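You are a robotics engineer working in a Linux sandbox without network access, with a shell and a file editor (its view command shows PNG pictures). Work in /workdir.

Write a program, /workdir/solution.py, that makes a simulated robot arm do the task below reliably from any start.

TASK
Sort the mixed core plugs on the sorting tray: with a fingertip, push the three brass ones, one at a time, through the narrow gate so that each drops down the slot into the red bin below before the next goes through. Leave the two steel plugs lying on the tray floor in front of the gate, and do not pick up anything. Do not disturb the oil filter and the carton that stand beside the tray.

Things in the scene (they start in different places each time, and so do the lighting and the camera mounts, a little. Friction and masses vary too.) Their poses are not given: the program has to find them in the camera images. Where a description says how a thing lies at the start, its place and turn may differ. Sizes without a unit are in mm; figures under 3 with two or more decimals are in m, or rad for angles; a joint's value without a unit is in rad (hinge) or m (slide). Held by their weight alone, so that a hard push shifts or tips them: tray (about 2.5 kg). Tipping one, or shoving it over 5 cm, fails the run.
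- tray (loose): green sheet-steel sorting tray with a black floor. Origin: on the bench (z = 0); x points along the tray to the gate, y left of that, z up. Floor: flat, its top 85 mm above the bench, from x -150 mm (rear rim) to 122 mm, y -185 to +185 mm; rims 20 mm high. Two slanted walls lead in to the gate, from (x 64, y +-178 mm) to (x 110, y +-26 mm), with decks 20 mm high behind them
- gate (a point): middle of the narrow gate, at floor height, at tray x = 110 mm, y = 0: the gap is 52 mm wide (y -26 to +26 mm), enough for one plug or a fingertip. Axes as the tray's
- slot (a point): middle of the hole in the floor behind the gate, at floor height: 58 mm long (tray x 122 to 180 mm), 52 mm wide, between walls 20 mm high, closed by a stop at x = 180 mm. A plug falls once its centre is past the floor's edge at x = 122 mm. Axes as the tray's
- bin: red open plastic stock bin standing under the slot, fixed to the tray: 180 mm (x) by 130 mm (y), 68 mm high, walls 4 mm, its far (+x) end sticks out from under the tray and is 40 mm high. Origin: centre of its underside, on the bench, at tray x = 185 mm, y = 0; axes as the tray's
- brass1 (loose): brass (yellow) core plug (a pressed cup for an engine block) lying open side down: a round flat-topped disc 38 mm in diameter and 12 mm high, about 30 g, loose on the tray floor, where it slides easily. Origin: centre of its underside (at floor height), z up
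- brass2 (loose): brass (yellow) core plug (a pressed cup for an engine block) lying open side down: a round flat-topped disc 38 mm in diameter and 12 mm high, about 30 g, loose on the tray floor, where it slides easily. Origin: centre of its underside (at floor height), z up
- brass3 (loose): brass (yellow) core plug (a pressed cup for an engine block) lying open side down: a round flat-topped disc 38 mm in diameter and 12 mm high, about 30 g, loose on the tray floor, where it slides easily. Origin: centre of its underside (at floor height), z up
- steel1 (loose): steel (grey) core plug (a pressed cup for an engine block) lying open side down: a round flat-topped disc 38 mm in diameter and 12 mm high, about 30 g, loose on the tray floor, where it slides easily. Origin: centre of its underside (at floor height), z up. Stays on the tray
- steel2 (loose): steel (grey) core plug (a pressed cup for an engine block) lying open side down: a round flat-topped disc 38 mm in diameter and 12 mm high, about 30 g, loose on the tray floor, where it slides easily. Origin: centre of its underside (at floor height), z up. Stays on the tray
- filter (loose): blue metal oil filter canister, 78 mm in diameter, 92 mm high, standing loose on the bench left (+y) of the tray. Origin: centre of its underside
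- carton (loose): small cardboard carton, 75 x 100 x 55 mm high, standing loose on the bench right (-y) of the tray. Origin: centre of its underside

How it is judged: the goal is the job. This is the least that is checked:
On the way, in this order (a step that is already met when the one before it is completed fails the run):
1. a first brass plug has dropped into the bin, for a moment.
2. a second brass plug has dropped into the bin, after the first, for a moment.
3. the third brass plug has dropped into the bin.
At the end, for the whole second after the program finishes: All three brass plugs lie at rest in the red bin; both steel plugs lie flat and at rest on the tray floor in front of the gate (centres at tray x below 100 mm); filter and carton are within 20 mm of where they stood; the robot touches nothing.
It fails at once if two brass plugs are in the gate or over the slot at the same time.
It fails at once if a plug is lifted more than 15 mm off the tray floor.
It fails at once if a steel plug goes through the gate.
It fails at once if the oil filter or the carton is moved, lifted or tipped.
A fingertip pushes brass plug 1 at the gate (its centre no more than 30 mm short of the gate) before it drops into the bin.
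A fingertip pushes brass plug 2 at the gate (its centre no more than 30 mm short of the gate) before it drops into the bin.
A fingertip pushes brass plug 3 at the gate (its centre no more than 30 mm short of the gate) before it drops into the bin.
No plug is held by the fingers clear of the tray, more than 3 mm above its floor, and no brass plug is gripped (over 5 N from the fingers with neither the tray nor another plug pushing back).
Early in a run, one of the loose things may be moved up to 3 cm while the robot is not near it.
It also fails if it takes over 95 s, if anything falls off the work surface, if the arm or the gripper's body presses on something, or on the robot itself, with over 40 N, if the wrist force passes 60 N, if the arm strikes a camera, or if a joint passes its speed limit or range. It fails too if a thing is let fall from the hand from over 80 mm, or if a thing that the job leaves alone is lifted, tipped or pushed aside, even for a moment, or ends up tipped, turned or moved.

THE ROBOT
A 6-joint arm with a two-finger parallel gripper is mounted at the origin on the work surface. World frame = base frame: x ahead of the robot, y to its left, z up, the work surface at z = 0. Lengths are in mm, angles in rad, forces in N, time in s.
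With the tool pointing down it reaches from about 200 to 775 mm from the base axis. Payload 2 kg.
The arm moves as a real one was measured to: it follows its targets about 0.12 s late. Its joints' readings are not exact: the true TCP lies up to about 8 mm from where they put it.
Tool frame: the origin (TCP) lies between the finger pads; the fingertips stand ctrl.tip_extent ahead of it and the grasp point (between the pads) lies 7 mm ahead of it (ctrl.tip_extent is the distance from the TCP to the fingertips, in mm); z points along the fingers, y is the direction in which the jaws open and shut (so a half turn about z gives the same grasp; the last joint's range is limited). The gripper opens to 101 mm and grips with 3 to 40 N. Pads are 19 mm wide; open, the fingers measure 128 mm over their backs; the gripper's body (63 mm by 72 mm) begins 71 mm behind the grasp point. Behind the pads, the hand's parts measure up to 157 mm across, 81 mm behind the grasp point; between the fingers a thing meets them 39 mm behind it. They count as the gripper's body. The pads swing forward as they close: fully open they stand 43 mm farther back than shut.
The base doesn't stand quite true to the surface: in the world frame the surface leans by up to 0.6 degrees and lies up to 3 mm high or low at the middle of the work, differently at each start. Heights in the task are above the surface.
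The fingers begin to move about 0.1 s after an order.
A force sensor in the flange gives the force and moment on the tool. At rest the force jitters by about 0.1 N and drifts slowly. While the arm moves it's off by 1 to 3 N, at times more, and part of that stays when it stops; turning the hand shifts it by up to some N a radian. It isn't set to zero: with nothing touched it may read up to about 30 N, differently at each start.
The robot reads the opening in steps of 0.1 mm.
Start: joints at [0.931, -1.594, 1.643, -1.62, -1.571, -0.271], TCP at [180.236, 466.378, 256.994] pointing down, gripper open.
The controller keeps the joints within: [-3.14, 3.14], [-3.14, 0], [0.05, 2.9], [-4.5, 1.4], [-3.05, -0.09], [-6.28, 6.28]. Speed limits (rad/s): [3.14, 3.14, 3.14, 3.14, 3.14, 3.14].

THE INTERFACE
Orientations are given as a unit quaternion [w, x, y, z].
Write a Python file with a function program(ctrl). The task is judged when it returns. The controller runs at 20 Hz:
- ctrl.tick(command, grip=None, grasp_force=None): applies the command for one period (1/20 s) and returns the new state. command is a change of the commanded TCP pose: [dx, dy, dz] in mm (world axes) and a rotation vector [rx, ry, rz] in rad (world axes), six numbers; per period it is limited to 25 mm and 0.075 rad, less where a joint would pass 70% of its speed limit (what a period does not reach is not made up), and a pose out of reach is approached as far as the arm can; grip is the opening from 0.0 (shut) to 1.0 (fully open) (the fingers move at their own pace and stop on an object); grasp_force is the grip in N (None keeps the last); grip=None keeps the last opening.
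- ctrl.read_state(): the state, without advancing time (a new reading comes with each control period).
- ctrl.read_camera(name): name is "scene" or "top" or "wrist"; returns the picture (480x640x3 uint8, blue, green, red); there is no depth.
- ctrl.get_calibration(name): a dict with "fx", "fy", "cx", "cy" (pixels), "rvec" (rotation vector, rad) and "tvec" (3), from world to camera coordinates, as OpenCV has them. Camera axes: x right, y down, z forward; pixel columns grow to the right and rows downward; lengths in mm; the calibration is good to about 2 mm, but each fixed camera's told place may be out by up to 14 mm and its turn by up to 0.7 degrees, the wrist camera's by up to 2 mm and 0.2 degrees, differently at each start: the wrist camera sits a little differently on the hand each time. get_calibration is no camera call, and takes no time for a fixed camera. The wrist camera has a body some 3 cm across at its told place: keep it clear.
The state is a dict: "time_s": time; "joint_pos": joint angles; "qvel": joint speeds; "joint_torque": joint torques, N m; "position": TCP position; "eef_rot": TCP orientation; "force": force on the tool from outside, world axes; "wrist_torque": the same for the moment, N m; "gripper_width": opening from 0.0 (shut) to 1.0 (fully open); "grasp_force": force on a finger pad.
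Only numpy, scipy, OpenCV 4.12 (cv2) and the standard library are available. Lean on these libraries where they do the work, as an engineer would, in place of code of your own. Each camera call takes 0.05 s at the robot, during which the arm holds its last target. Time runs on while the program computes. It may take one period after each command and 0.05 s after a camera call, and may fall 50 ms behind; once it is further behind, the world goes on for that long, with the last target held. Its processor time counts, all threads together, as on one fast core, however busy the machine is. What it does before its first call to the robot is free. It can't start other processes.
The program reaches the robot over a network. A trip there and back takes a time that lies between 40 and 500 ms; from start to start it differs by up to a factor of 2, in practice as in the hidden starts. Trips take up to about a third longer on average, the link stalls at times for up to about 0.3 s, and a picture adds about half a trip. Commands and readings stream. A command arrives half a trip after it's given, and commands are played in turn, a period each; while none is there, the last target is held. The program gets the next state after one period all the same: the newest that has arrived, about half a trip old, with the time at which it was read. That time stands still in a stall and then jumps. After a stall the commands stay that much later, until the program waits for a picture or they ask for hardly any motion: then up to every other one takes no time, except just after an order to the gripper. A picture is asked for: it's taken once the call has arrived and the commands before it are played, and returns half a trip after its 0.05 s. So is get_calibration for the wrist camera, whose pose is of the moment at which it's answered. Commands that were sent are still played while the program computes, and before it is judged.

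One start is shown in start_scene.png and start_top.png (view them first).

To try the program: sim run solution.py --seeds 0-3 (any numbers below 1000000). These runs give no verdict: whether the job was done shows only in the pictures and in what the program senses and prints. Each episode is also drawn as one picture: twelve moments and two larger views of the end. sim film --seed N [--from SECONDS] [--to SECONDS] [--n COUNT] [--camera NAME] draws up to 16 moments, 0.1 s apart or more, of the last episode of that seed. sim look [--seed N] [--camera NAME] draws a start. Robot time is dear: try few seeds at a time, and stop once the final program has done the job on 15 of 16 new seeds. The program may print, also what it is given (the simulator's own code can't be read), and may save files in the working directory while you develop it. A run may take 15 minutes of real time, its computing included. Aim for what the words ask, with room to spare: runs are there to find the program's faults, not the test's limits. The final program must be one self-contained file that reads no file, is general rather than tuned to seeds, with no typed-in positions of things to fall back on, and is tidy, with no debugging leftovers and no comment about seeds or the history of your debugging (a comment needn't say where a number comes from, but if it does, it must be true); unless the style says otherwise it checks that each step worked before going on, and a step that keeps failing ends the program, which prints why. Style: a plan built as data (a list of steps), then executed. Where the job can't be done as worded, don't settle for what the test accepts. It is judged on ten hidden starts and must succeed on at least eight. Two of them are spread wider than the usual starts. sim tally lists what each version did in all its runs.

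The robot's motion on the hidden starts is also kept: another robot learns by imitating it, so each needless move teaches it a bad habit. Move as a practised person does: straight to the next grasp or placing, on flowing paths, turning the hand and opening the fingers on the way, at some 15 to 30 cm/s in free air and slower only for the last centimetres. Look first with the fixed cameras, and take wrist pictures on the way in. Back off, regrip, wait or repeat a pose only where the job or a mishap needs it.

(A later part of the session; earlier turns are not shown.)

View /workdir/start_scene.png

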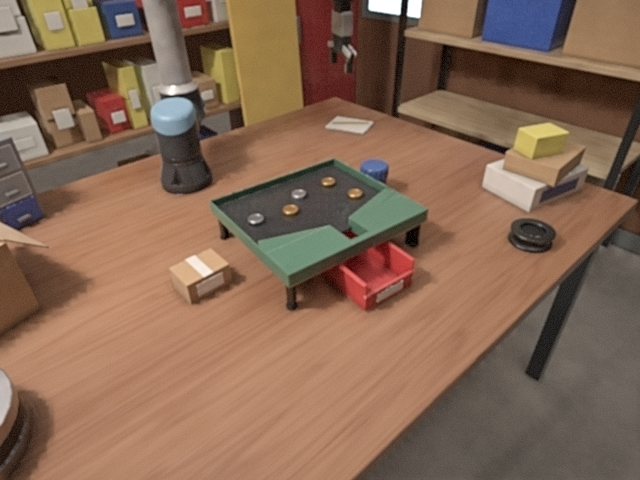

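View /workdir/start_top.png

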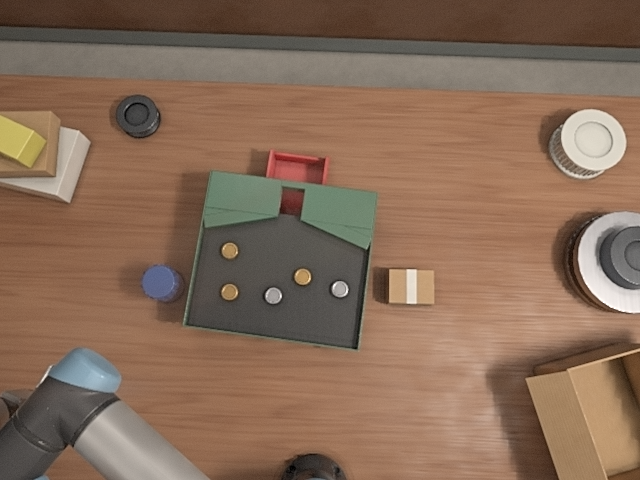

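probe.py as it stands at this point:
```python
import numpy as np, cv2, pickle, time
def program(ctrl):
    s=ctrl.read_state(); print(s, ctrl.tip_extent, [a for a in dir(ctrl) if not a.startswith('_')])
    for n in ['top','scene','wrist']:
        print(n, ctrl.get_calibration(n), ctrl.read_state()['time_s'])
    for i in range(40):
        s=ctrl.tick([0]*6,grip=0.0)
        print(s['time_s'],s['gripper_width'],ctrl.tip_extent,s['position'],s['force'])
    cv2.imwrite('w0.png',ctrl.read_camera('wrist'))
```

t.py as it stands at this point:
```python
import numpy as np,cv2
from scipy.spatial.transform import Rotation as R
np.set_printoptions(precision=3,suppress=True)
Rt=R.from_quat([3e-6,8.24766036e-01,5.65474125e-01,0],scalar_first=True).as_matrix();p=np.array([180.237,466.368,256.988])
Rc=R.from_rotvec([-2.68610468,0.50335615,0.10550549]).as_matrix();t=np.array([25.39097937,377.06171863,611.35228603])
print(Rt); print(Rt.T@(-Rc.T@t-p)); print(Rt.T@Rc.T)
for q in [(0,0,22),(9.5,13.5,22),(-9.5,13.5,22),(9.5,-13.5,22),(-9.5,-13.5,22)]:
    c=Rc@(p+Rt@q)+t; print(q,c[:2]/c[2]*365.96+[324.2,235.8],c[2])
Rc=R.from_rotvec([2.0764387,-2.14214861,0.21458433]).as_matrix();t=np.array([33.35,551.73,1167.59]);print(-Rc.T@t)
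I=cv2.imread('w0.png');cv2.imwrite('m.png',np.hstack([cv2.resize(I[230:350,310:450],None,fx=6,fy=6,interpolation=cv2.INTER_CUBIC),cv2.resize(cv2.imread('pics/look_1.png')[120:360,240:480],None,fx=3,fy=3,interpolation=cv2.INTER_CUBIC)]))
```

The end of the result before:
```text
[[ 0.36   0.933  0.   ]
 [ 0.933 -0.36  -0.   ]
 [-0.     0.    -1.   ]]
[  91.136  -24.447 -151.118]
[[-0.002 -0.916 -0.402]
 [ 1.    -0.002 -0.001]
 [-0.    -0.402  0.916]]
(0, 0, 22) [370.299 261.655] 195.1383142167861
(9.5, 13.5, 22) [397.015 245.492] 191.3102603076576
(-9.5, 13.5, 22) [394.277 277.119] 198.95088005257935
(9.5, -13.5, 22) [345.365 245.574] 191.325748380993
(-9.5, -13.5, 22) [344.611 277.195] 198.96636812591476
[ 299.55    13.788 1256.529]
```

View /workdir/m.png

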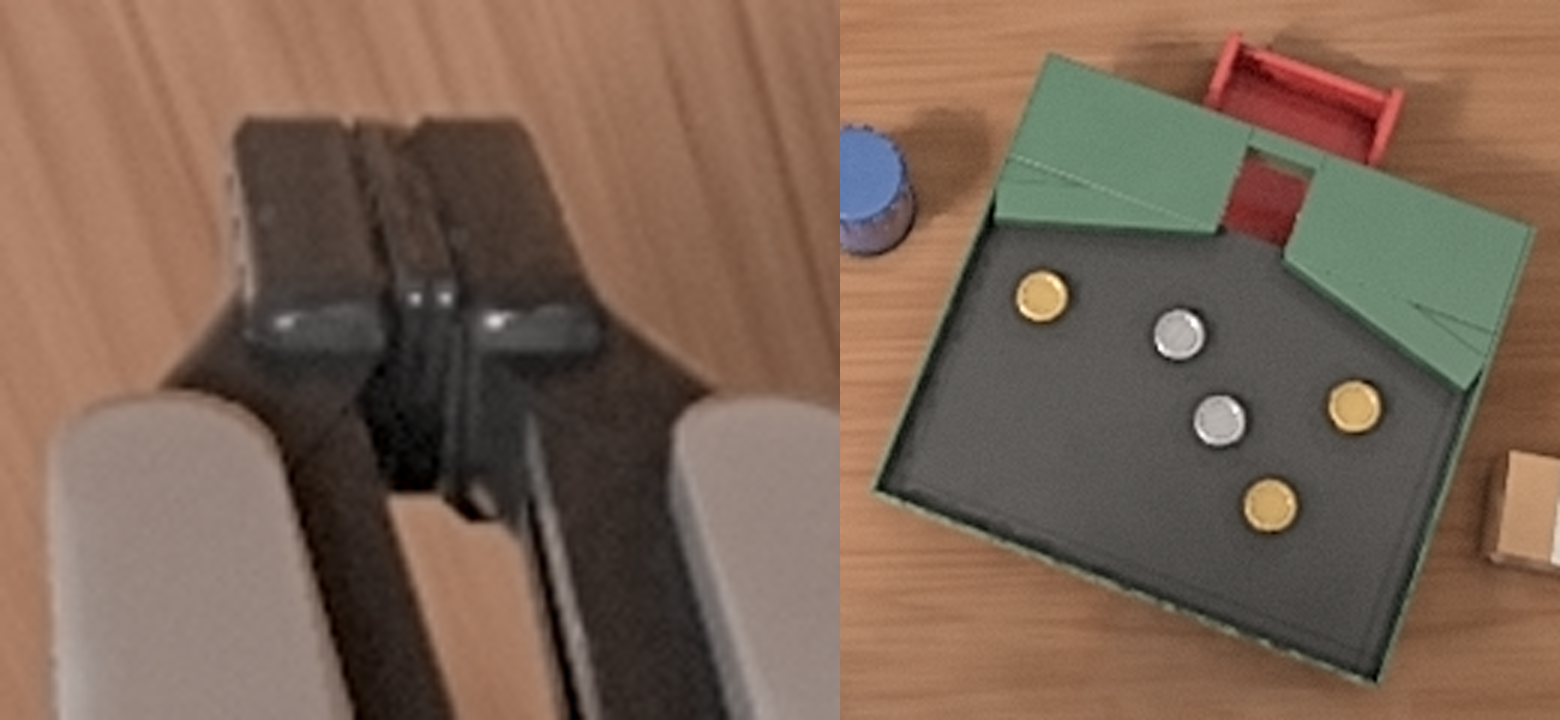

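```bash
cd /workdir; mkdir -p data; cat > probe.py <<'E'
import numpy as np, cv2, pickle, time
from scipy.spatial.transform import Rotation as R
def back(c,uv,z):
    Rc=R.from_rotvec(c['rvec']).as_matrix(); o=-Rc.T@c['tvec']
    d=np.c_[(uv[:,0]-c['cx'])/c['fx'],(uv[:,1]-c['cy'])/c['fy'],np.ones(len(uv))]@Rc
    return o+d*((z-o[2])/d[:,2:])
def program(ctrl):
    D={'views':[]}
    s=ctrl.read_state(); D['s0']=s
    for n in ['top','scene','wrist']: D['c'+n]=ctrl.get_calibration(n)
    print(ctrl.read_state()['time_s'])
    D['top']=I=ctrl.read_camera('top');print(ctrl.read_state()['time_s']); D['scene']=ctrl.read_camera('scene');print(ctrl.read_state()['time_s'])
    h=cv2.cvtColor(I,cv2.COLOR_BGR2HSV); m=cv2.inRange(h,(45,50,60),(90,255,255))
    m=cv2.morphologyEx(m,cv2.MORPH_OPEN,np.ones((5,5)))
    P=back(D['ctop'],np.argwhere(m)[:,::-1].astype(float),105)[:,:2]
    P=P[np.linalg.norm(P-np.median(P,0),axis=1)<260]
    c=P.mean(0); w,v=np.linalg.eigh(np.cov(P.T)); ax=v[:,0]*np.sign(v[0,0]); yaw=np.arctan2(ax[1],ax[0]); o=c-ax*138; ay=np.array([-ax[1],ax[0]])
    print(o,yaw); D['guess']=(o,yaw)
    cur=np.r_[s['position'],np.arctan2(*R.from_quat(s['eef_rot'],scalar_first=True).as_matrix()[1::-1,0])]
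    for x,y,hh,a in [(0,0,130,0),(-60,90,70,-0.6),(-90,-90,70,0.6),(100,0,35,0)]:
        g=np.r_[o+ax*x+ay*y,85+22+hh,yaw+a]
        n=int(max(np.linalg.norm((g-cur)[:3])/10,abs(g-cur)[3]/0.04))+4
        u=(1-np.cos(np.linspace(0,np.pi,n+1)))/2; log=[]
        for du in np.diff(u):
            d=(g-cur)*du; log.append(ctrl.tick([*d[:3],0,0,d[3]],grip=0.0))
        cur=g
        for i in range(3): log.append(ctrl.tick([0]*6))
        I=ctrl.read_camera('wrist'); s=ctrl.read_state(); c=ctrl.get_calibration('wrist'); s2=ctrl.read_state()
        print([ (round(q['time_s'],3),(q['position']-g[:3]).round(2)) for q in log[-3:]+[s,s2]],s['force'])
        D['views'].append(dict(img=I,s=s,c=c,s2=s2,cmd=g,log=log))
    pickle.dump(D,open('data/p_%d_%d.pkl'%(o[0],o[1]),'wb'))
E
sim run probe.py --seeds 0-3; python3 -c "
import cv2,numpy as np,pickle,glob
cv2.imwrite('m.png',np.vstack([np.hstack([v['img'] for v in pickle.load(open(f,'rb'))['views']]) for f in sorted(glob.glob('data/p_*'))]))"
```

View /workdir/m.png

```text
seed 0: ran (10.32 s)
  peaks (forces smoothed over 0.04 s; joint_speed as a share of its limit): {'wrist_N': 0.73, 'joint_speed': 0.46}
  printed:
    0.0333
    0.1583
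    0.3667
    [543.35891624 -44.32587003] -0.31963413366012927
    [(3.717, array([-2.18,  3.03,  0.13])), (3.758, array([-1.31,  1.8 ,  0.04])), (3.817, array([-0.55,  0.73, -0.02])), (3.992, array([-0.03,  0.02, -0.01])), (4.05, array([-0.01,  0.03, -0.02]))] [ 14.70549962   2.09879532 -21.98235214]
    [(5.05, array([ 1.41, -5.18,  3.02])), (5.1, array([ 0.65, -2.55,  1.49])), (5.15, array([ 0.28, -1.07,  0.68])), (5.292, array([ 0.  , -0.06,  0.06])), (5.35, array([ 0.01, -0.  ,  0.03]))] [ 12.19648143  -4.2417572  -21.61408989]
    [(7.092, array([1.6 , 2.93, 0.02])), (7.15, array([0.71, 1.32, 0.01])), (7.2, array([ 0.3 ,  0.58, -0.01])), (7.35, array([ 0.01,  0.05, -0.  ])), (7.4, array([0.02, 0.02, 0.01]))] [ 14.55609047   8.23205552 -21.99848575]
    [(8.7, array([-5.73, -0.72,  0.84])), (8.75, array([-2.8 , -0.34,  0.3 ])), (8.8, array([-1.25, -0.13,  0.06])), (8.942, array([-0.11,  0.03, -0.05])), (9.0, array([-0.05,  0.01, -0.02]))] [ 14.71392514   1.75842297 -22.10138423]
seed 1: ran (9.33 s)
  peaks (forces smoothed over 0.04 s; joint_speed as a share of its limit): {'wrist_N': 1.15, 'joint_speed': 0.47}
  printed:
    0.0333
    0.1917
    0.35
    [478.56534059 202.80254608] 0.3515203615311663
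    [(2.55, array([-4.97,  4.41,  0.28])), (2.6, array([-2.78,  2.43,  0.18])), (2.65, array([-1.34,  1.15,  0.04])), (2.858, array([-0.02,  0.01, -0.01])), (2.925, array([-0.  , -0.02, -0.02]))] [ -3.8734334  -13.0343568   -6.23364302]
    [(3.917, array([ 5.98, -4.37,  4.15])), (3.975, array([ 2.79, -2.06,  1.97])), (4.025, array([ 1.23, -0.92,  0.93])), (4.192, array([ 0.03, -0.03,  0.05])), (4.267, array([ 0.01, -0.01,  0.02]))] [ -6.98900522 -11.53746201  -5.93500616]
    [(6.017, array([-0.66,  3.62,  0.01])), (6.067, array([-0.32,  1.88,  0.01])), (6.117, array([-0.15,  0.82, -0.02])), (6.292, array([-0.  ,  0.01,  0.01])), (6.358, array([0.  , 0.  , 0.01]))] [  0.0939676  -12.71186234  -5.88062186]
    [(7.658, array([-5.49, -5.62,  1.21])), (7.708, array([-2.89, -2.91,  0.54])), (7.758, array([-1.33, -1.33,  0.23])), (7.933, array([-0.08, -0.06, -0.04])), (8.0, array([-0.03, -0.02, -0.01]))] [ -3.3850714  -13.89592733  -5.23564803]
seed 2: ran (10.42 s)
  peaks (forces smoothed over 0.04 s; joint_speed as a share of its limit): {'wrist_N': 0.72, 'joint_speed': 0.46}
  printed:
    0.0333
    0.3083
    0.4583
    [550.66563361   2.82972447] -0.34621491614405964
    [(3.658, array([-2.21,  2.73,  0.12])), (3.708, array([-1.16,  1.4 ,  0.02])), (3.75, array([-0.6 ,  0.71, -0.03])), (3.933, array([-0.02,  0.02, -0.02])), (4.008, array([-0.01, -0.  , -0.01]))] [ -4.06438318  -5.70870661 -18.41542582]
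    [(5.017, array([ 1.6 , -6.55,  3.73])), (5.067, array([ 0.79, -3.39,  1.95])), (5.117, array([ 0.34, -1.49,  0.89])), (5.283, array([ 0.  , -0.04,  0.06])), (5.358, array([-0.  ,  0.  ,  0.01]))] [ -4.97269295  -5.4440884  -18.2686371 ]
    [(7.108, array([1.86, 3.2 , 0.04])), (7.158, array([0.99, 1.65, 0.04])), (7.208, array([0.46, 0.73, 0.05])), (7.375, array([0.03, 0.02, 0.03])), (7.458, array([0.01, 0.01, 0.01]))] [ -2.82796652  -5.72142226 -18.73282932]
    [(8.758, array([-7.77, -0.81,  1.2 ])), (8.8, array([-4.59, -0.47,  0.62])), (8.85, array([-2.14, -0.23,  0.28])), (9.017, array([-0.11,  0.  , -0.05])), (9.083, array([-0.04,  0.  , -0.02]))] [ -3.70608354  -6.0044496  -18.87033263]
seed 3: ran (10.39 s)
  peaks (forces smoothed over 0.04 s; joint_speed as a share of its limit): {'wrist_N': 0.73, 'joint_speed': 0.46}
  printed:
    0.025
    0.1417
    0.2667
    [ 512.00996381 -115.43616727] -0.025238217210630142
    [(3.867, array([-1.15,  1.97,  0.07])), (3.917, array([-0.55,  0.92, -0.  ])), (3.967, array([-0.24,  0.39, -0.06])), (4.1, array([-0.03,  0.01, -0.03])), (4.158, array([-0.01, -0.01, -0.01]))] [ 6.31167554 -1.76261517  0.35866933]
    [(5.158, array([ 2.66, -4.17,  2.82])), (5.208, array([ 1.27, -1.98,  1.36])), (5.258, array([ 0.56, -0.82,  0.65])), (5.392, array([ 0.07, -0.07,  0.08])), (5.442, array([ 0.04, -0.01,  0.05]))] [ 5.88349863 -3.30521051  0.34398114]
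    [(7.192, array([ 0.52,  2.65, -0.02])), (7.242, array([ 0.26,  1.26, -0.03])), (7.292, array([ 0.1 ,  0.53, -0.03])), (7.425, array([ 0.01,  0.04, -0.03])), (7.483, array([ 0.01,  0.01, -0.  ]))] [ 6.47692418 -1.0938226   0.16212316]
    [(8.783, array([-5.27, -2.34,  0.86])), (8.833, array([-2.57, -1.09,  0.39])), (8.883, array([-1.11, -0.43,  0.1 ])), (9.017, array([-0.1 , -0.02, -0.05])), (9.067, array([-0.03, -0.01, -0.02]))] [ 6.64281824 -2.4090703   0.04053555]
seed 0 drawn, picture: /workdir/pics/film_5_0.png
seed 1 drawn, picture: /workdir/pics/film_5_1.png
seed 2 drawn, picture: /workdir/pics/film_5_2.png
seed 3 drawn, picture: /workdir/pics/film_5_3.png
4 run
```

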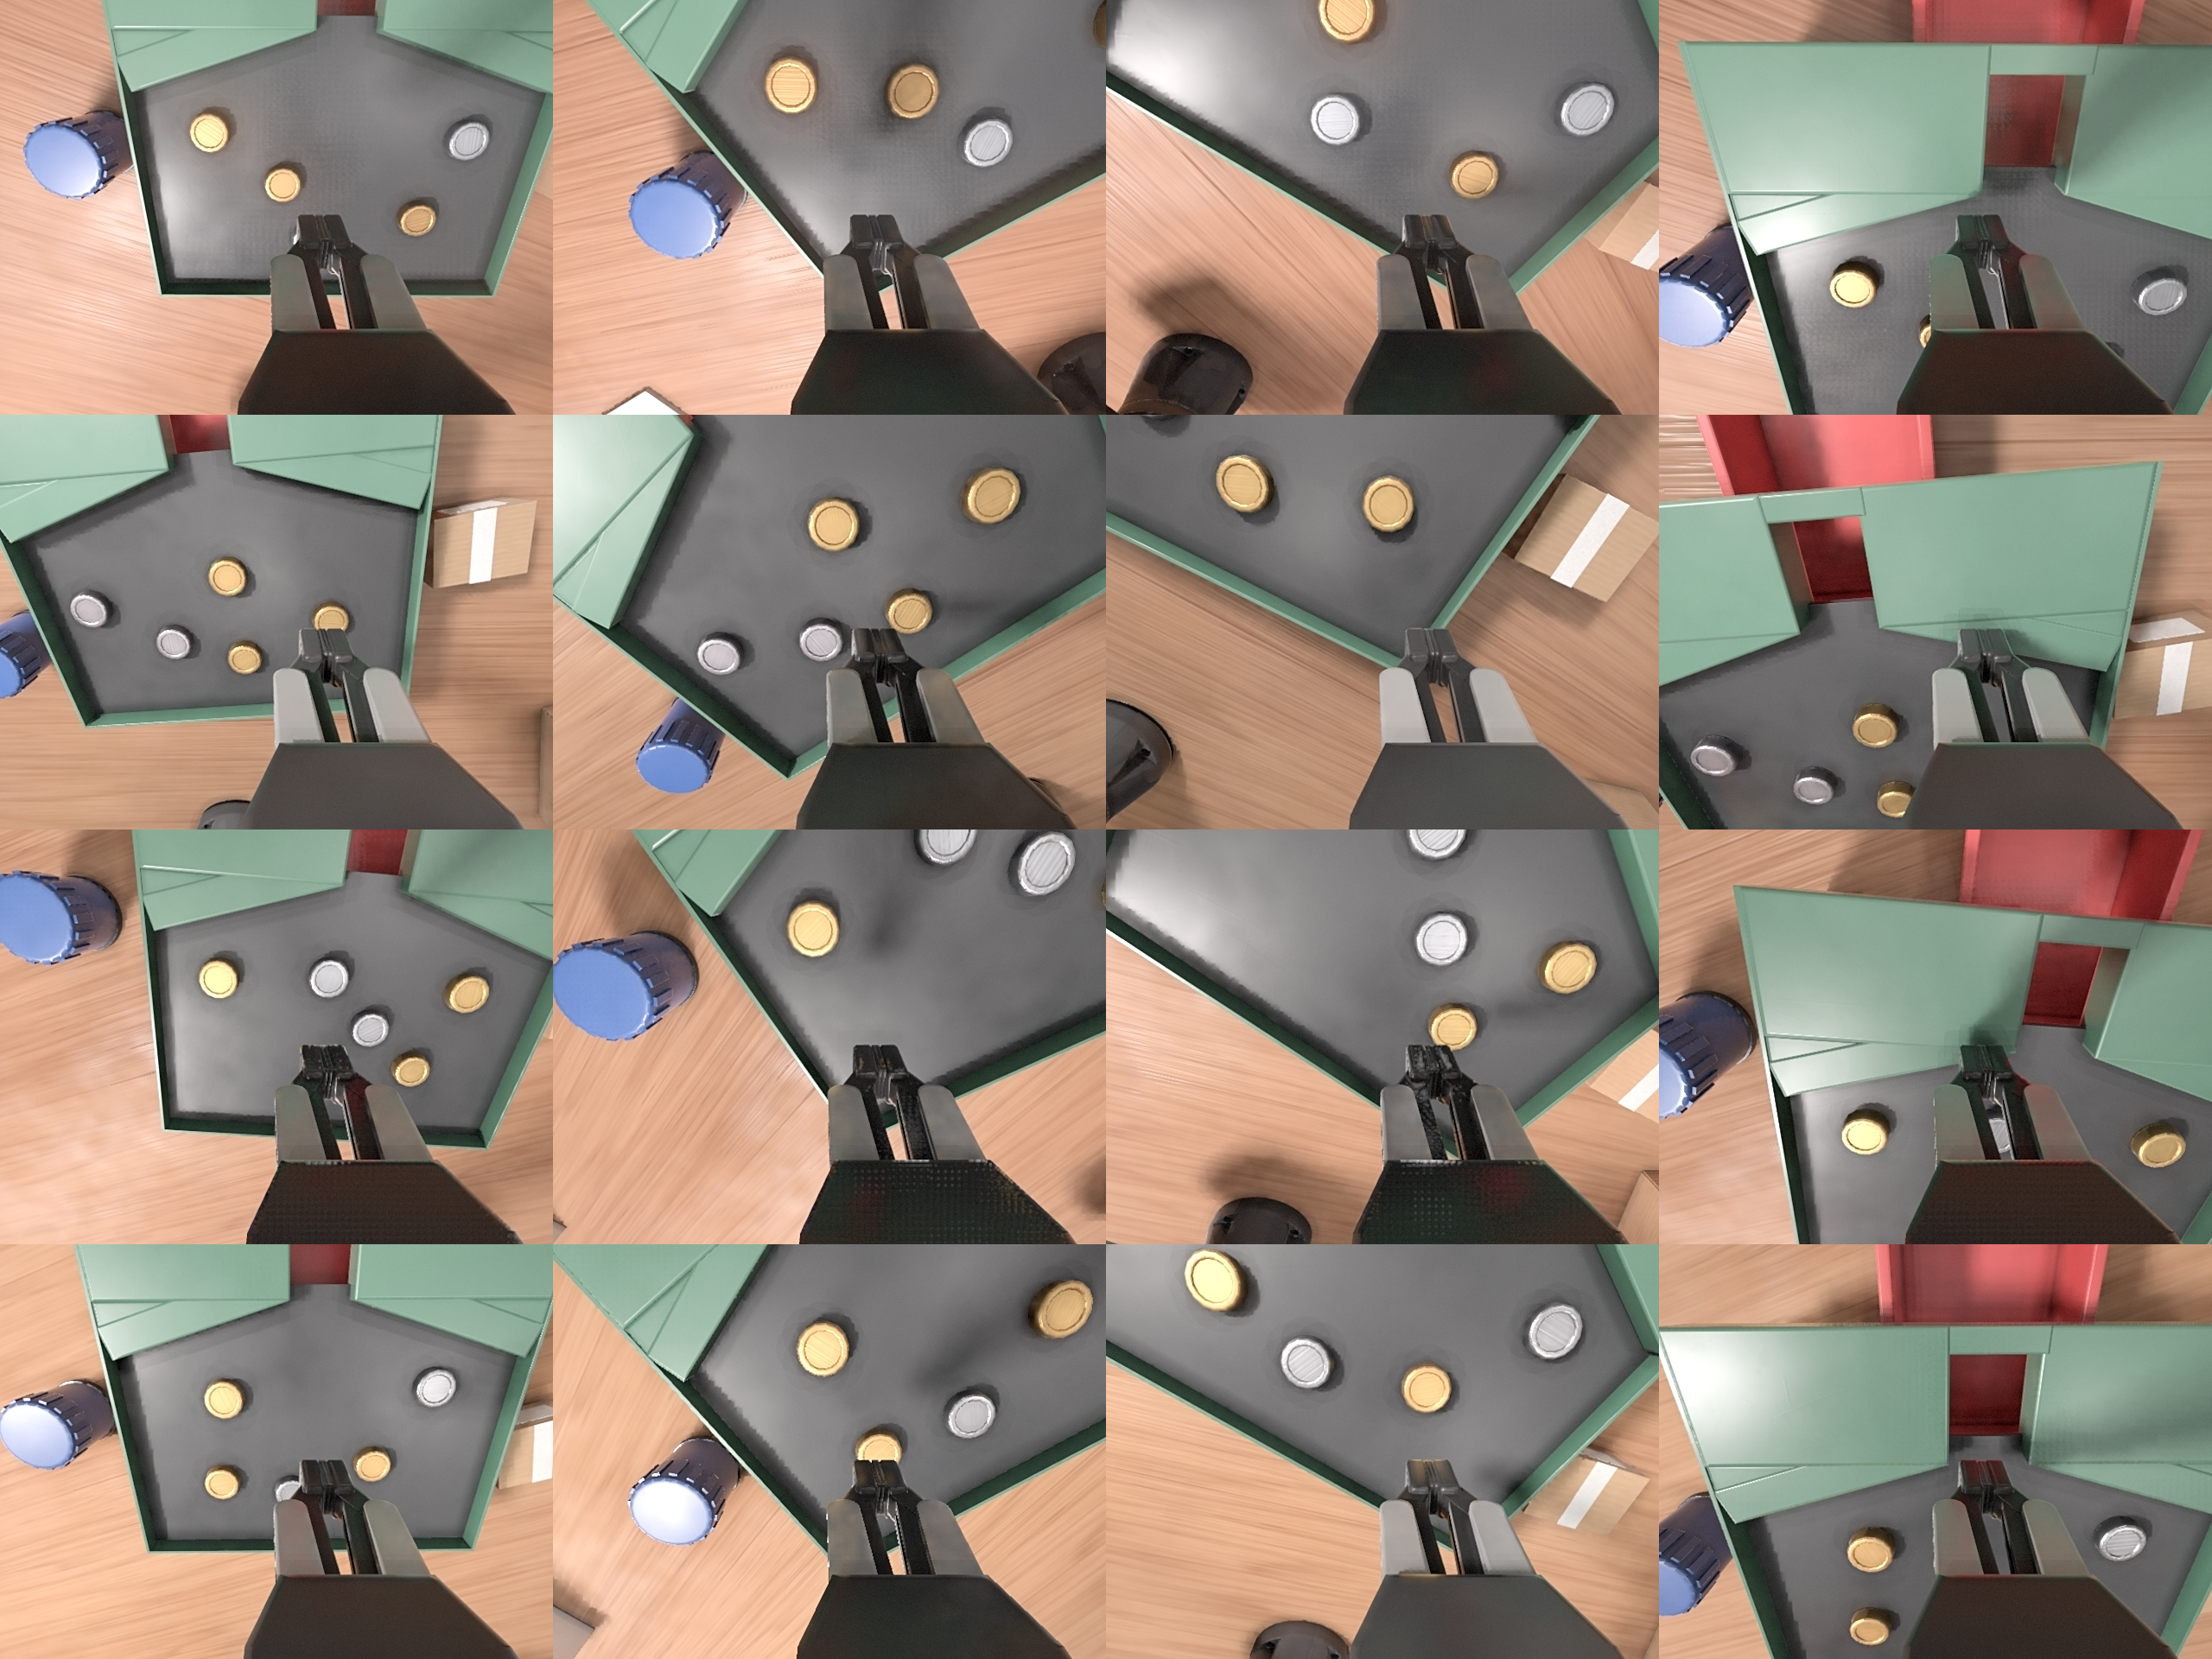

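```bash
cd /workdir; cat > vis.py <<'E'
import numpy as np, cv2
from scipy.spatial.transform import Rotation
from scipy.optimize import least_squares
from scipy.ndimage import map_coordinates, gaussian_filter1d
FLOOR=85.;DECK=105.
def pose(rotvec=(0,0,0),shift=(0,0,0)):
    T=np.eye(4);T[:3,:3]=Rotation.from_rotvec(rotvec).as_matrix();T[:3,3]=shift;return T
def apply(T,p): return np.asarray(p,float)@T[:3,:3].T+T[:3,3]
class View:
    def __init__(s,img,c):
        s.image=img;s.K=np.array([[c['fx'],0,c['cx']],[0,c['fy'],c['cy']],[0,0,1]]);s.E=pose(c['rvec'],c['tvec'])
        b,g,r=cv2.split(img.astype(np.float32)); s.green=(g-r)/(g+r+30)
    def project(s,T,p):
        q=apply(s.E@T,p)@s.K.T;return q[...,:2]/q[...,2:]
    def rect(s,img,T,z,half,step):
        n=int(2*half/step)+1
        G=np.array([[step,0,-half],[0,step,-half],[0,0,z],[0,0,1]])
        return cv2.warpPerspective(img,s.K@(s.E@T)[:3]@G,(n,n),flags=cv2.INTER_LINEAR|cv2.WARP_INVERSE_MAP)
E
cat > t.py <<'E'
from vis import *
import pickle,glob
np.set_printoptions(precision=2,suppress=True)
o=[]
for f in sorted(glob.glob('data/p_*')):
    D=pickle.load(open(f,'rb'))
    for s,c in [(D['s0'],D['cwrist'])]+[(v['s2'],v['c']) for v in D['views']]:
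        H=pose(Rotation.from_quat(s['eef_rot'],scalar_first=True).as_rotvec(),s['position'])
        X=np.linalg.inv(pose(c['rvec'],c['tvec'])@H);print(X[:3,3],np.degrees(Rotation.from_matrix(X[:3,:3]).as_rotvec()))
    V=[View(D['top'],D['ctop'])]+[View(D['views'][i]['img'],D['views'][i]['c']) for i in (0,3)]
    o.append(np.hstack([np.clip(v.green*800+128,0,255).astype(np.uint8) for v in V]))
cv2.imwrite('m.png',np.vstack(o[:3]))
D=pickle.load(open(sorted(glob.glob('data/p_*'))[0],'rb'));g=D['guess'];T=pose([0,0,g[1]],[*g[0],0])
cv2.imwrite('m2.png',np.hstack([View(v['img'],v['c']).rect(v['img'],T,105,230,.5) for v in D['views'][::3]]))
E
python3 t.py
```

View /workdir/m.png

View /workdir/m2.png

```text
[  91.12  -24.44 -151.12] [-18.59 -18.61  88.69]
[  91.12  -24.46 -151.13] [-18.59 -18.61  88.69]
[  91.13  -24.45 -151.11] [-18.59 -18.61  88.69]
[  91.13  -24.44 -151.11] [-18.59 -18.61  88.69]
[  91.13  -24.45 -151.1 ] [-18.59 -18.61  88.69]
[  91.13  -24.44 -151.11] [-18.59 -18.61  88.69]
[  91.13  -24.46 -151.11] [-18.59 -18.61  88.69]
[  91.13  -24.44 -151.1 ] [-18.6  -18.61  88.69]
[  91.13  -24.44 -151.11] [-18.59 -18.61  88.69]
[  91.12  -24.45 -151.09] [-18.59 -18.62  88.69]
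[  91.14  -24.45 -151.12] [-18.59 -18.61  88.69]
[  91.13  -24.44 -151.12] [-18.59 -18.61  88.69]
[  91.12  -24.44 -151.11] [-18.59 -18.61  88.69]
[  91.12  -24.45 -151.1 ] [-18.59 -18.62  88.69]
[  91.13  -24.45 -151.1 ] [-18.59 -18.61  88.69]
[  91.13  -24.44 -151.12] [-18.59 -18.61  88.69]
[  91.13  -24.45 -151.13] [-18.59 -18.61  88.69]
[  91.14  -24.44 -151.12] [-18.59 -18.61  88.69]
[  91.13  -24.44 -151.12] [-18.59 -18.61  88.69]
[  91.13  -24.45 -151.1 ] [-18.59 -18.61  88.69]
```

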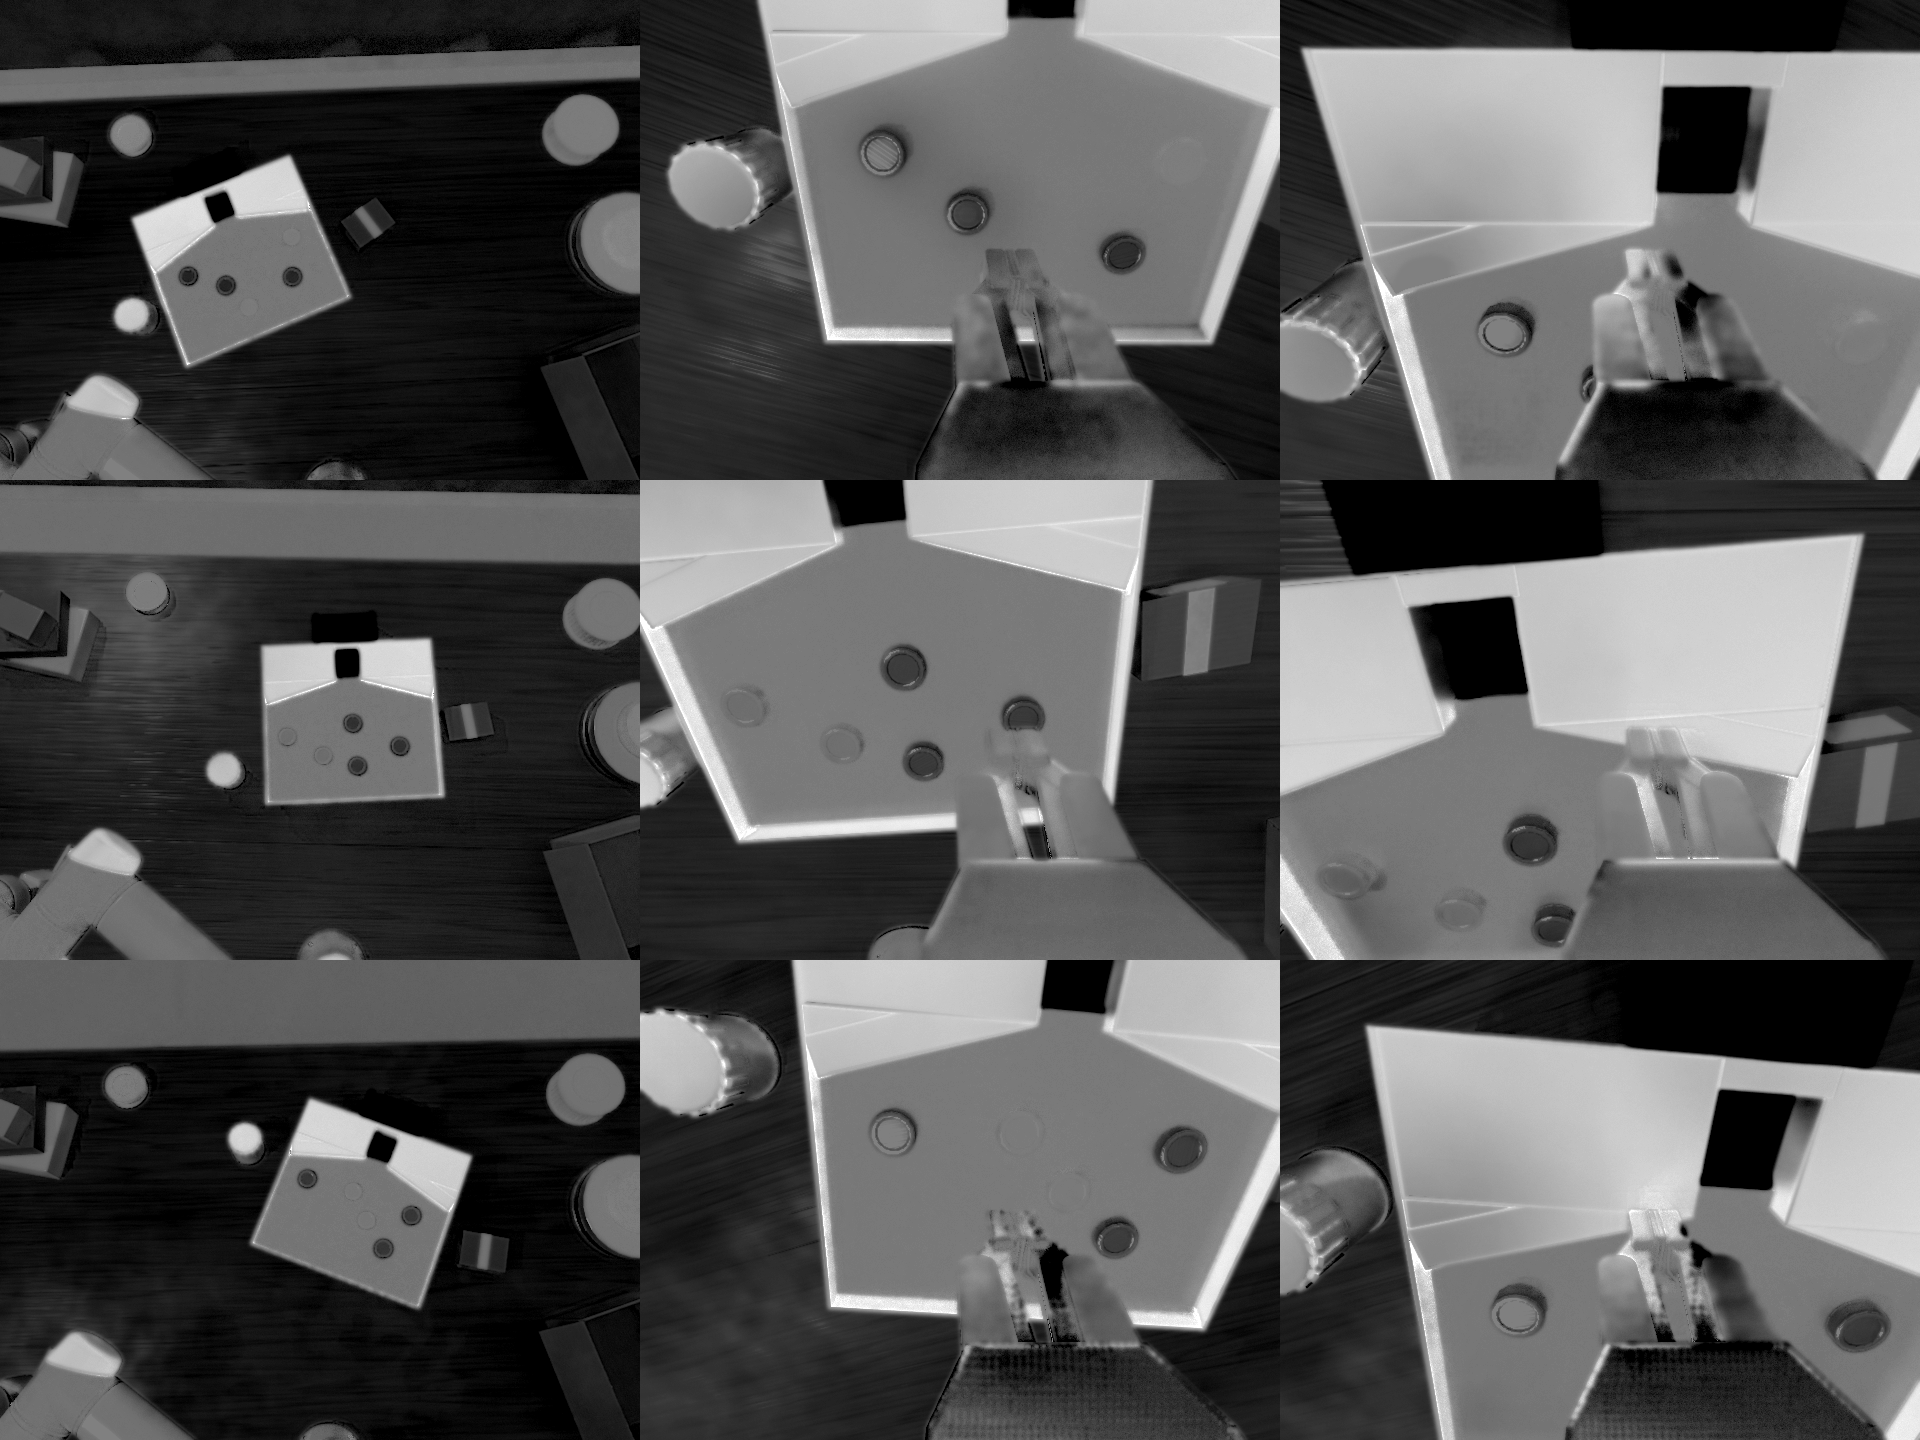

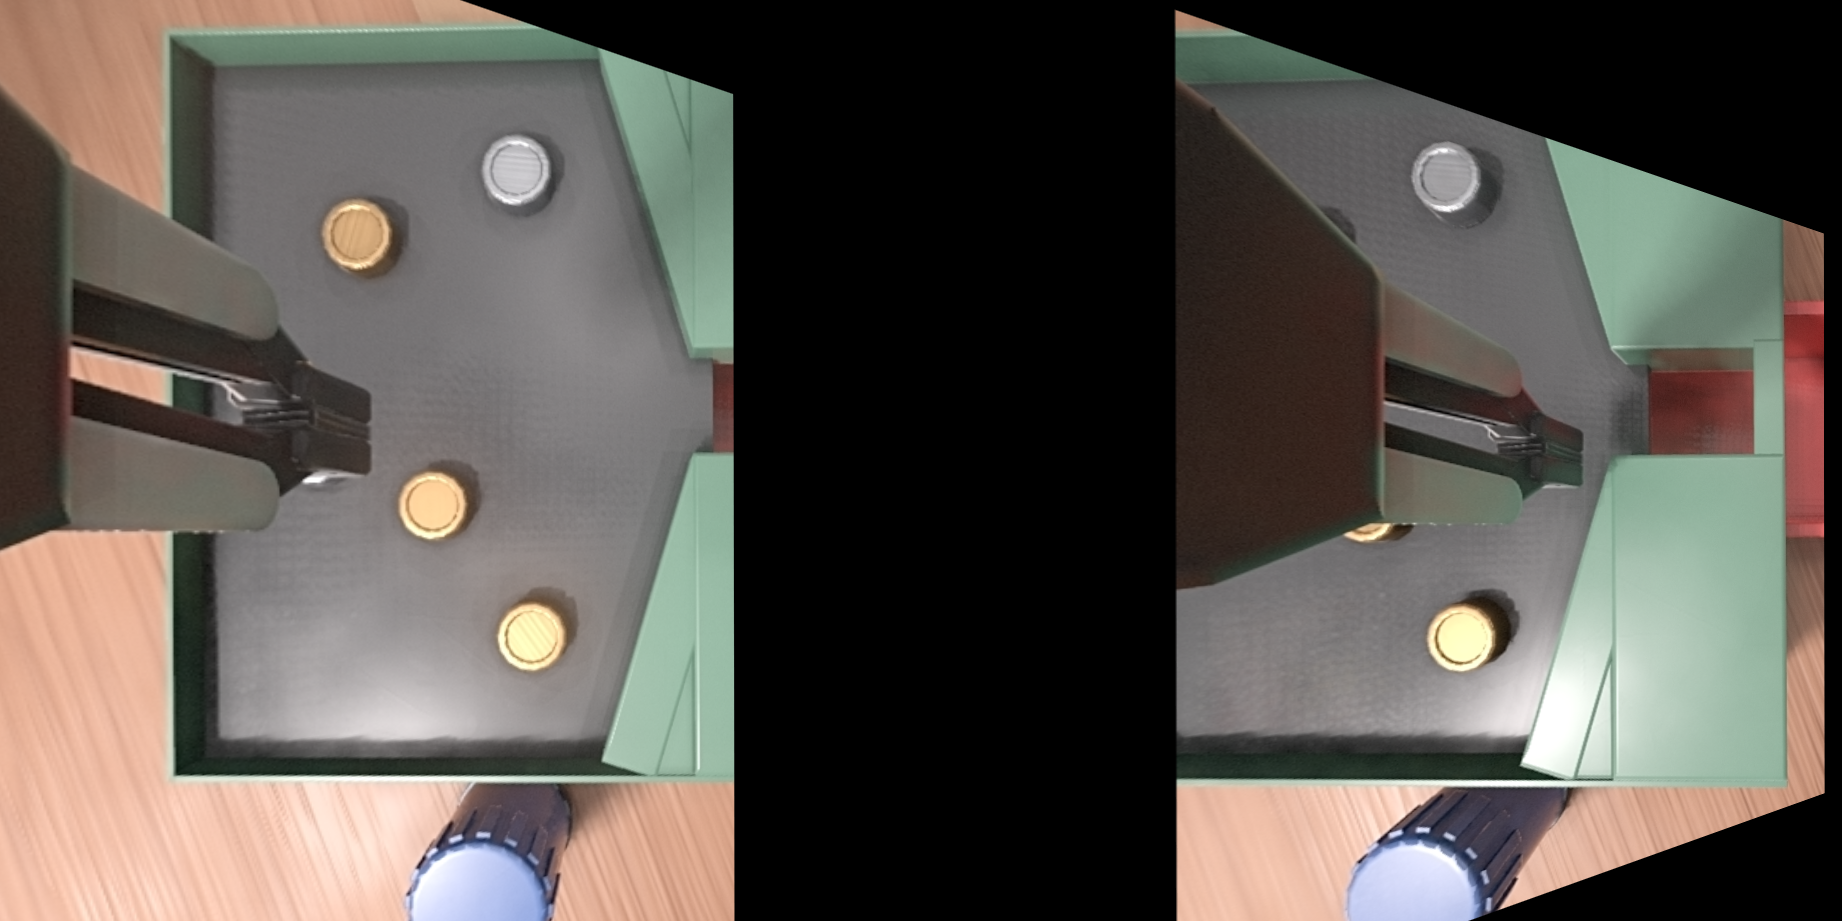

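```bash
cd /workdir; cat > vis.py <<'E'
import numpy as np, cv2
from scipy.spatial.transform import Rotation
from scipy.optimize import least_squares
from scipy.ndimage import gaussian_filter1d
FLOOR=85.;DECK=105.
REAR,FRONT,SIDE=-153.,195.,188.
def pose(rotvec=(0,0,0),shift=(0,0,0)):
    T=np.eye(4);T[:3,:3]=Rotation.from_rotvec(rotvec).as_matrix();T[:3,3]=shift;return T
def apply(T,p): return np.asarray(p,float)@T[:3,:3].T+T[:3,3]
HAND=np.array([(338,238),(408,238),(425,282),(460,295),(492,372),(640,478),(640,480),(262,480),(305,380),(302,298),(335,280)])
class View:
    def __init__(s,img,c,wrist):
        s.image=img;s.K=np.array([[c['fx'],0,c['cx']],[0,c['fy'],c['cy']],[0,0,1]]);s.E=pose(c['rvec'],c['tvec'])
        b,g,r=cv2.split(img.astype(np.float32)); s.green=g-r
        s.clear=np.zeros(img.shape[:2],np.uint8);s.clear[3:-3,3:-3]=1
        if wrist: cv2.fillPoly(s.clear,[HAND],0)
    def project(s,T,p):
        q=apply(s.E@T,p)@s.K.T;return q[...,:2]/q[...,2:]
    def eye(s,T): return np.linalg.inv(s.E@T)[:3,3]
    def rect(s,img,T,z,half,step):
        n=int(2*half/step)+1
        G=np.array([[step,0,-half],[0,step,-half],[0,0,z],[0,0,1]])
        return cv2.warpPerspective(img,s.K@(s.E@T)[:3]@G,(n,n),flags=cv2.INTER_LINEAR|cv2.WARP_INVERSE_MAP)
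def sample(img,uv):
    uv=uv.astype(np.float32);return cv2.remap(img,uv[...,0],uv[...,1],cv2.INTER_LINEAR)
def faces():
    # green on the left
    return [((REAR,-SIDE),(FRONT,-SIDE),DECK,None),((FRONT,-SIDE),(FRONT,SIDE),DECK,None),((FRONT,SIDE),(REAR,SIDE),DECK,None),((REAR,SIDE),(REAR,-SIDE),DECK,None),
    ((64,178),(110,26),DECK,FLOOR),((110,-26),(64,-178),DECK,FLOOR),((122,26),(180,26),DECK,None),((180,-26),(122,-26),DECK,None),((180,26),(180,-26),DECK,None),((122,-20),(122,20),FLOOR,None)]
def edge_points(eye):
    P=[];N=[];I=[]
    for k,(a,b,top,foot) in enumerate(faces()):
        a=np.array(a,float);b=np.array(b,float);L=np.linalg.norm(b-a);d=(b-a)/L;n=np.array([d[1],-d[0]])
        z=foot if (eye[:2]-a)@n>0 else top
        if z is None: continue
        for t in np.arange(7,L-6,5): P.append([*(a+d*t),z]);N.append([*n,0]);I.append(k)
    return np.array(P),np.array(N),np.array(I)
def fit(v,T0,sig,reaches=(10,4,2.5)):
    x=np.zeros(6);C=pose(shift=(0,0,FLOOR));Ci=np.linalg.inv(C)
    mk=lambda x:T0@C@pose(x[:3],x[3:])@Ci
    for reach in reaches:
        T=mk(x);P,N,I=edge_points(v.eye(T))
        uv=v.project(T,P);tan=v.project(T,P+np.cross(N,[0,0,1]))-uv;n=np.c_[-tan[:,1],tan[:,0]];n/=np.linalg.norm(n,axis=1)[:,None]
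        n*=np.sign(((v.project(T,P+N)-uv)*n).sum(1))[:,None]
        s=np.arange(-reach-2,reach+2.1,.25);L=uv[:,None]+s[:,None]*n[:,None]
        dr=-gaussian_filter1d(sample(v.green,L),3,axis=1,order=1)*4
        k=dr.argmax(1);vis=sample(v.clear,L).all(1);ok=vis&(dr.max(1)>2)&(abs(s[k])<=reach)
        tg=(uv+s[k,None]*n)[ok];P,n,I=P[ok],n[ok],I[ok]
        res=lambda x:((v.project(mk(x),P)-tg)*n).sum(1)
        w=np.ones(len(P))
        for _ in range(3):
            x=least_squares(lambda x:np.r_[res(x)*w,x/sig*2],x,x_scale=sig,method='lm').x
            w=1/np.sqrt(1+(res(x)/(reach/5))**2)
    r=res(x)
    return mk(x),(abs(r)<1).sum()/vis.sum(),{int(k):round(float(np.median(r[I==k])),1) for k in set(I)}
def search(v,T0,half,yaws,step=4):
    tpl=np.zeros((111,111),np.float32);px=lambda p:np.round((np.array(p)/step+55)*16).astype(np.int32)
    H=220+half
    gr=v.rect(np.clip(v.green,-25,25)*v.clear,T0,DECK,H,step);best=(-1e9,)
    tpl[:]=-1
    for val,poly in [(1,[(REAR,-SIDE),(FRONT,-SIDE),(FRONT,SIDE),(REAR,SIDE)]),(0,[(-149,-184),(64,-184),(110,-26),(122,-26),(122,26),(110,26),(64,184),(-149,184)]),(-1,[(122,-26),(180,-26),(180,26),(122,26)])]:
        cv2.fillPoly(tpl,[px(poly)],val,shift=4)
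    tpl-=tpl.mean()
    for a in yaws:
        T=T0@pose((0,0,a))
        gr=v.rect(np.clip(v.green,-25,25)*v.clear,T,DECK,H,step)
        _,m,_,loc=cv2.minMaxLoc(cv2.matchTemplate(gr,tpl,cv2.TM_CCORR))
        if m>best[0]:best=(m,T@pose(shift=(loc[0]*step-half,loc[1]*step-half,0)))
    return best[1]
E
cat > t.py <<'E'
from vis import *
import pickle,glob,time
np.set_printoptions(precision=2,suppress=True,linewidth=200)
def show(T):return apply(T,[0,0,85]),apply(T,[110,0,85]),np.degrees(Rotation.from_matrix(T[:3,:3]).as_euler('xyz'))
for f in sorted(glob.glob('data/p_*')):
    D=pickle.load(open(f,'rb'));v=View(D['top'],D['ctop'],0);t=time.time()
    T=search(v,pose(shift=(500,0,0)),320,np.radians(np.arange(-60,61,4)));print(f,time.time()-t)
    T,q,r=fit(v,T,np.array([.005,.005,.1,20,20,10]),(6,3,2));print('top',*show(T),round(q,2),r,time.time()-t)
    for i,w in enumerate(D['views']):
        v=View(w['img'],w['c'],1);t=time.time()
        if i==0:
            T=search(v,T,72,np.radians(np.arange(-10,11,2)));print('   s',*show(T))
            T,q,r=fit(v,T,np.array([.01,.01,.1,20,20,10]),(14,6,3,2));T2=T
        else: T2,q,r=fit(v,T,np.array([.005,.005,.01,3,3,3]))
        print('   w',*show(T2),round(q,2),r,round(time.time()-t,2))
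E
python3 t.py
```

```text
data/p_478_202.pkl 0.12714076042175293
top [481.62 198.16  84.23] [584.62 236.79  84.15] [ 0.04  0.04 20.56] 0.93 {0: -0.2, 1: 0.2, 2: -0.0, 4: 1.0, 5: 0.5, 7: -0.2, 9: -0.0} 0.1621859073638916
   s [486.31 174.28  84.22] [589.3  212.91  84.14] [ 0.04  0.04 20.56]
   w [494.47 178.85  87.42] [597.84 216.44  88.17] [-0.13 -0.39 19.98] 0.89 {0: 0.2, 2: 0.0, 3: -0.1, 4: -0.2, 5: 0.9, 9: 0.3} 0.08
   w [494.56 179.67  87.76] [598.01 217.08  88.5 ] [-0.11 -0.38 19.88] 0.99 {2: 0.0, 3: -0.0, 4: 0.0} 0.03
   w [495.   177.46  88.46] [598.42 214.92  89.3 ] [-0.14 -0.44 19.91] 1.0 {0: 0.0, 3: -0.0, 5: -0.0} 0.03
   w [494.1  179.45  87.92] [597.61 216.66  89.2 ] [ 0.05 -0.67 19.77] 0.96 {1: 0.0, 2: 0.0, 4: 0.0, 5: 0.2, 6: -0.3, 8: -0.0} 0.03
data/p_512_-115.pkl 0.11543464660644531
top [504.3  -39.98  91.39] [614.07 -32.93  91.3 ] [-0.02  0.05  3.68] 0.92 {0: -0.0, 1: 0.5, 2: -0.2, 4: 0.8, 5: 1.0, 6: -0.2, 9: 0.2} 0.15079021453857422
   s [492.07 -32.34  91.39] [602.02 -29.12  91.3 ] [-0.03  0.05  1.68]
   w [506.05 -34.79  85.3 ] [615.92 -29.82  87.56] [-0.38 -1.18  2.59] 0.88 {0: -0.2, 2: 0.1, 3: 0.4, 4: 0.5, 5: -0.6, 7: -0.4, 9: 0.8} 0.07
   w [510.92 -37.74  89.95] [620.74 -32.13  92.52] [-0.46 -1.33  2.93] 0.93 {2: 0.1, 3: -0.1, 4: 0.3} 0.04
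   w [506.79 -36.35  85.59] [616.61 -30.6   87.94] [-0.3  -1.22  3.  ] 1.0 {0: 0.0, 3: 0.0} 0.03
   w [505.94 -33.95  84.77] [615.77 -28.41  87.34] [-0.25 -1.34  2.89] 0.92 {0: 0.0, 2: 0.0, 4: -0.0, 5: 0.9, 7: -0.2, 8: -0.4} 0.03
data/p_543_-44.pkl 0.11396384239196777
top [523.58 -75.59  92.11] [ 625.   -118.18   92.03] [  0.02   0.04 -22.78] 1.0 {0: -0.0, 1: 0.0, 2: -0.0, 4: 0.4, 5: 0.0, 9: -0.1} 0.1445293426513672
   s [509.42 -78.32  92.11] [ 610.84 -120.91   92.03] [  0.02   0.04 -22.78]
   w [517.11 -80.03  89.48] [ 618.49 -122.68   91.36] [  0.4   -0.98 -22.81] 0.97 {0: 0.2, 2: 0.0, 3: 0.0, 4: -0.6, 5: 0.6, 6: -1.2, 9: -0.0} 0.07
   w [516.87 -78.72  89.46] [ 618.17 -121.56   91.32] [  0.4   -0.97 -22.92] 1.0 {2: -0.0, 3: 0.0, 4: 0.0} 0.03
   w [518.05 -82.03  90.6 ] [ 619.38 -124.79   92.49] [  0.32  -0.99 -22.88] 1.0 {0: 0.0, 3: 0.0, 5: 0.0} 0.03
   w [517.52 -79.32  89.75] [ 618.79 -122.21   91.82] [  0.4   -1.08 -22.95] 1.0 {2: -0.0, 4: 0.1, 5: 0.0, 6: -0.2, 8: -0.2} 0.03
data/p_550_2.pkl 0.1150965690612793
top [548.09   4.    95.59] [652.22 -31.44  95.51] [  0.03   0.04 -18.8 ] 0.9 {0: -0.2, 1: 0.2, 2: -0.1, 4: 1.3, 5: 0.5, 7: -0.3, 9: 0.2} 0.15015840530395508
   s [529.39  11.1   95.6 ] [632.22 -27.95  95.52] [  0.03   0.04 -20.8 ]
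   w [536.63  -2.31  86.04] [640.24 -39.21  88.09] [  0.37  -1.07 -19.6 ] 0.76 {0: 0.2, 2: -0.3, 3: 0.1, 4: -0.8, 5: 0.5, 9: -0.3} 0.07
   w [538.73  -2.7   89.92] [642.29 -39.74  91.92] [  0.37  -1.04 -19.68] 0.96 {2: -0.0, 3: -0.0, 4: 0.0} 0.03
   w [538.05  -4.34  87.24] [641.68 -41.15  89.37] [  0.32  -1.11 -19.55] 1.0 {0: 0.0, 3: -0.0, 5: -0.0} 0.03
   w [537.46  -0.49  85.87] [641.   -37.57  88.3 ] [  0.37  -1.27 -19.7 ] 1.0 {0: -0.0, 2: -0.0, 4: 0.3, 5: 0.0, 6: -0.1, 8: -0.5} 0.03
```

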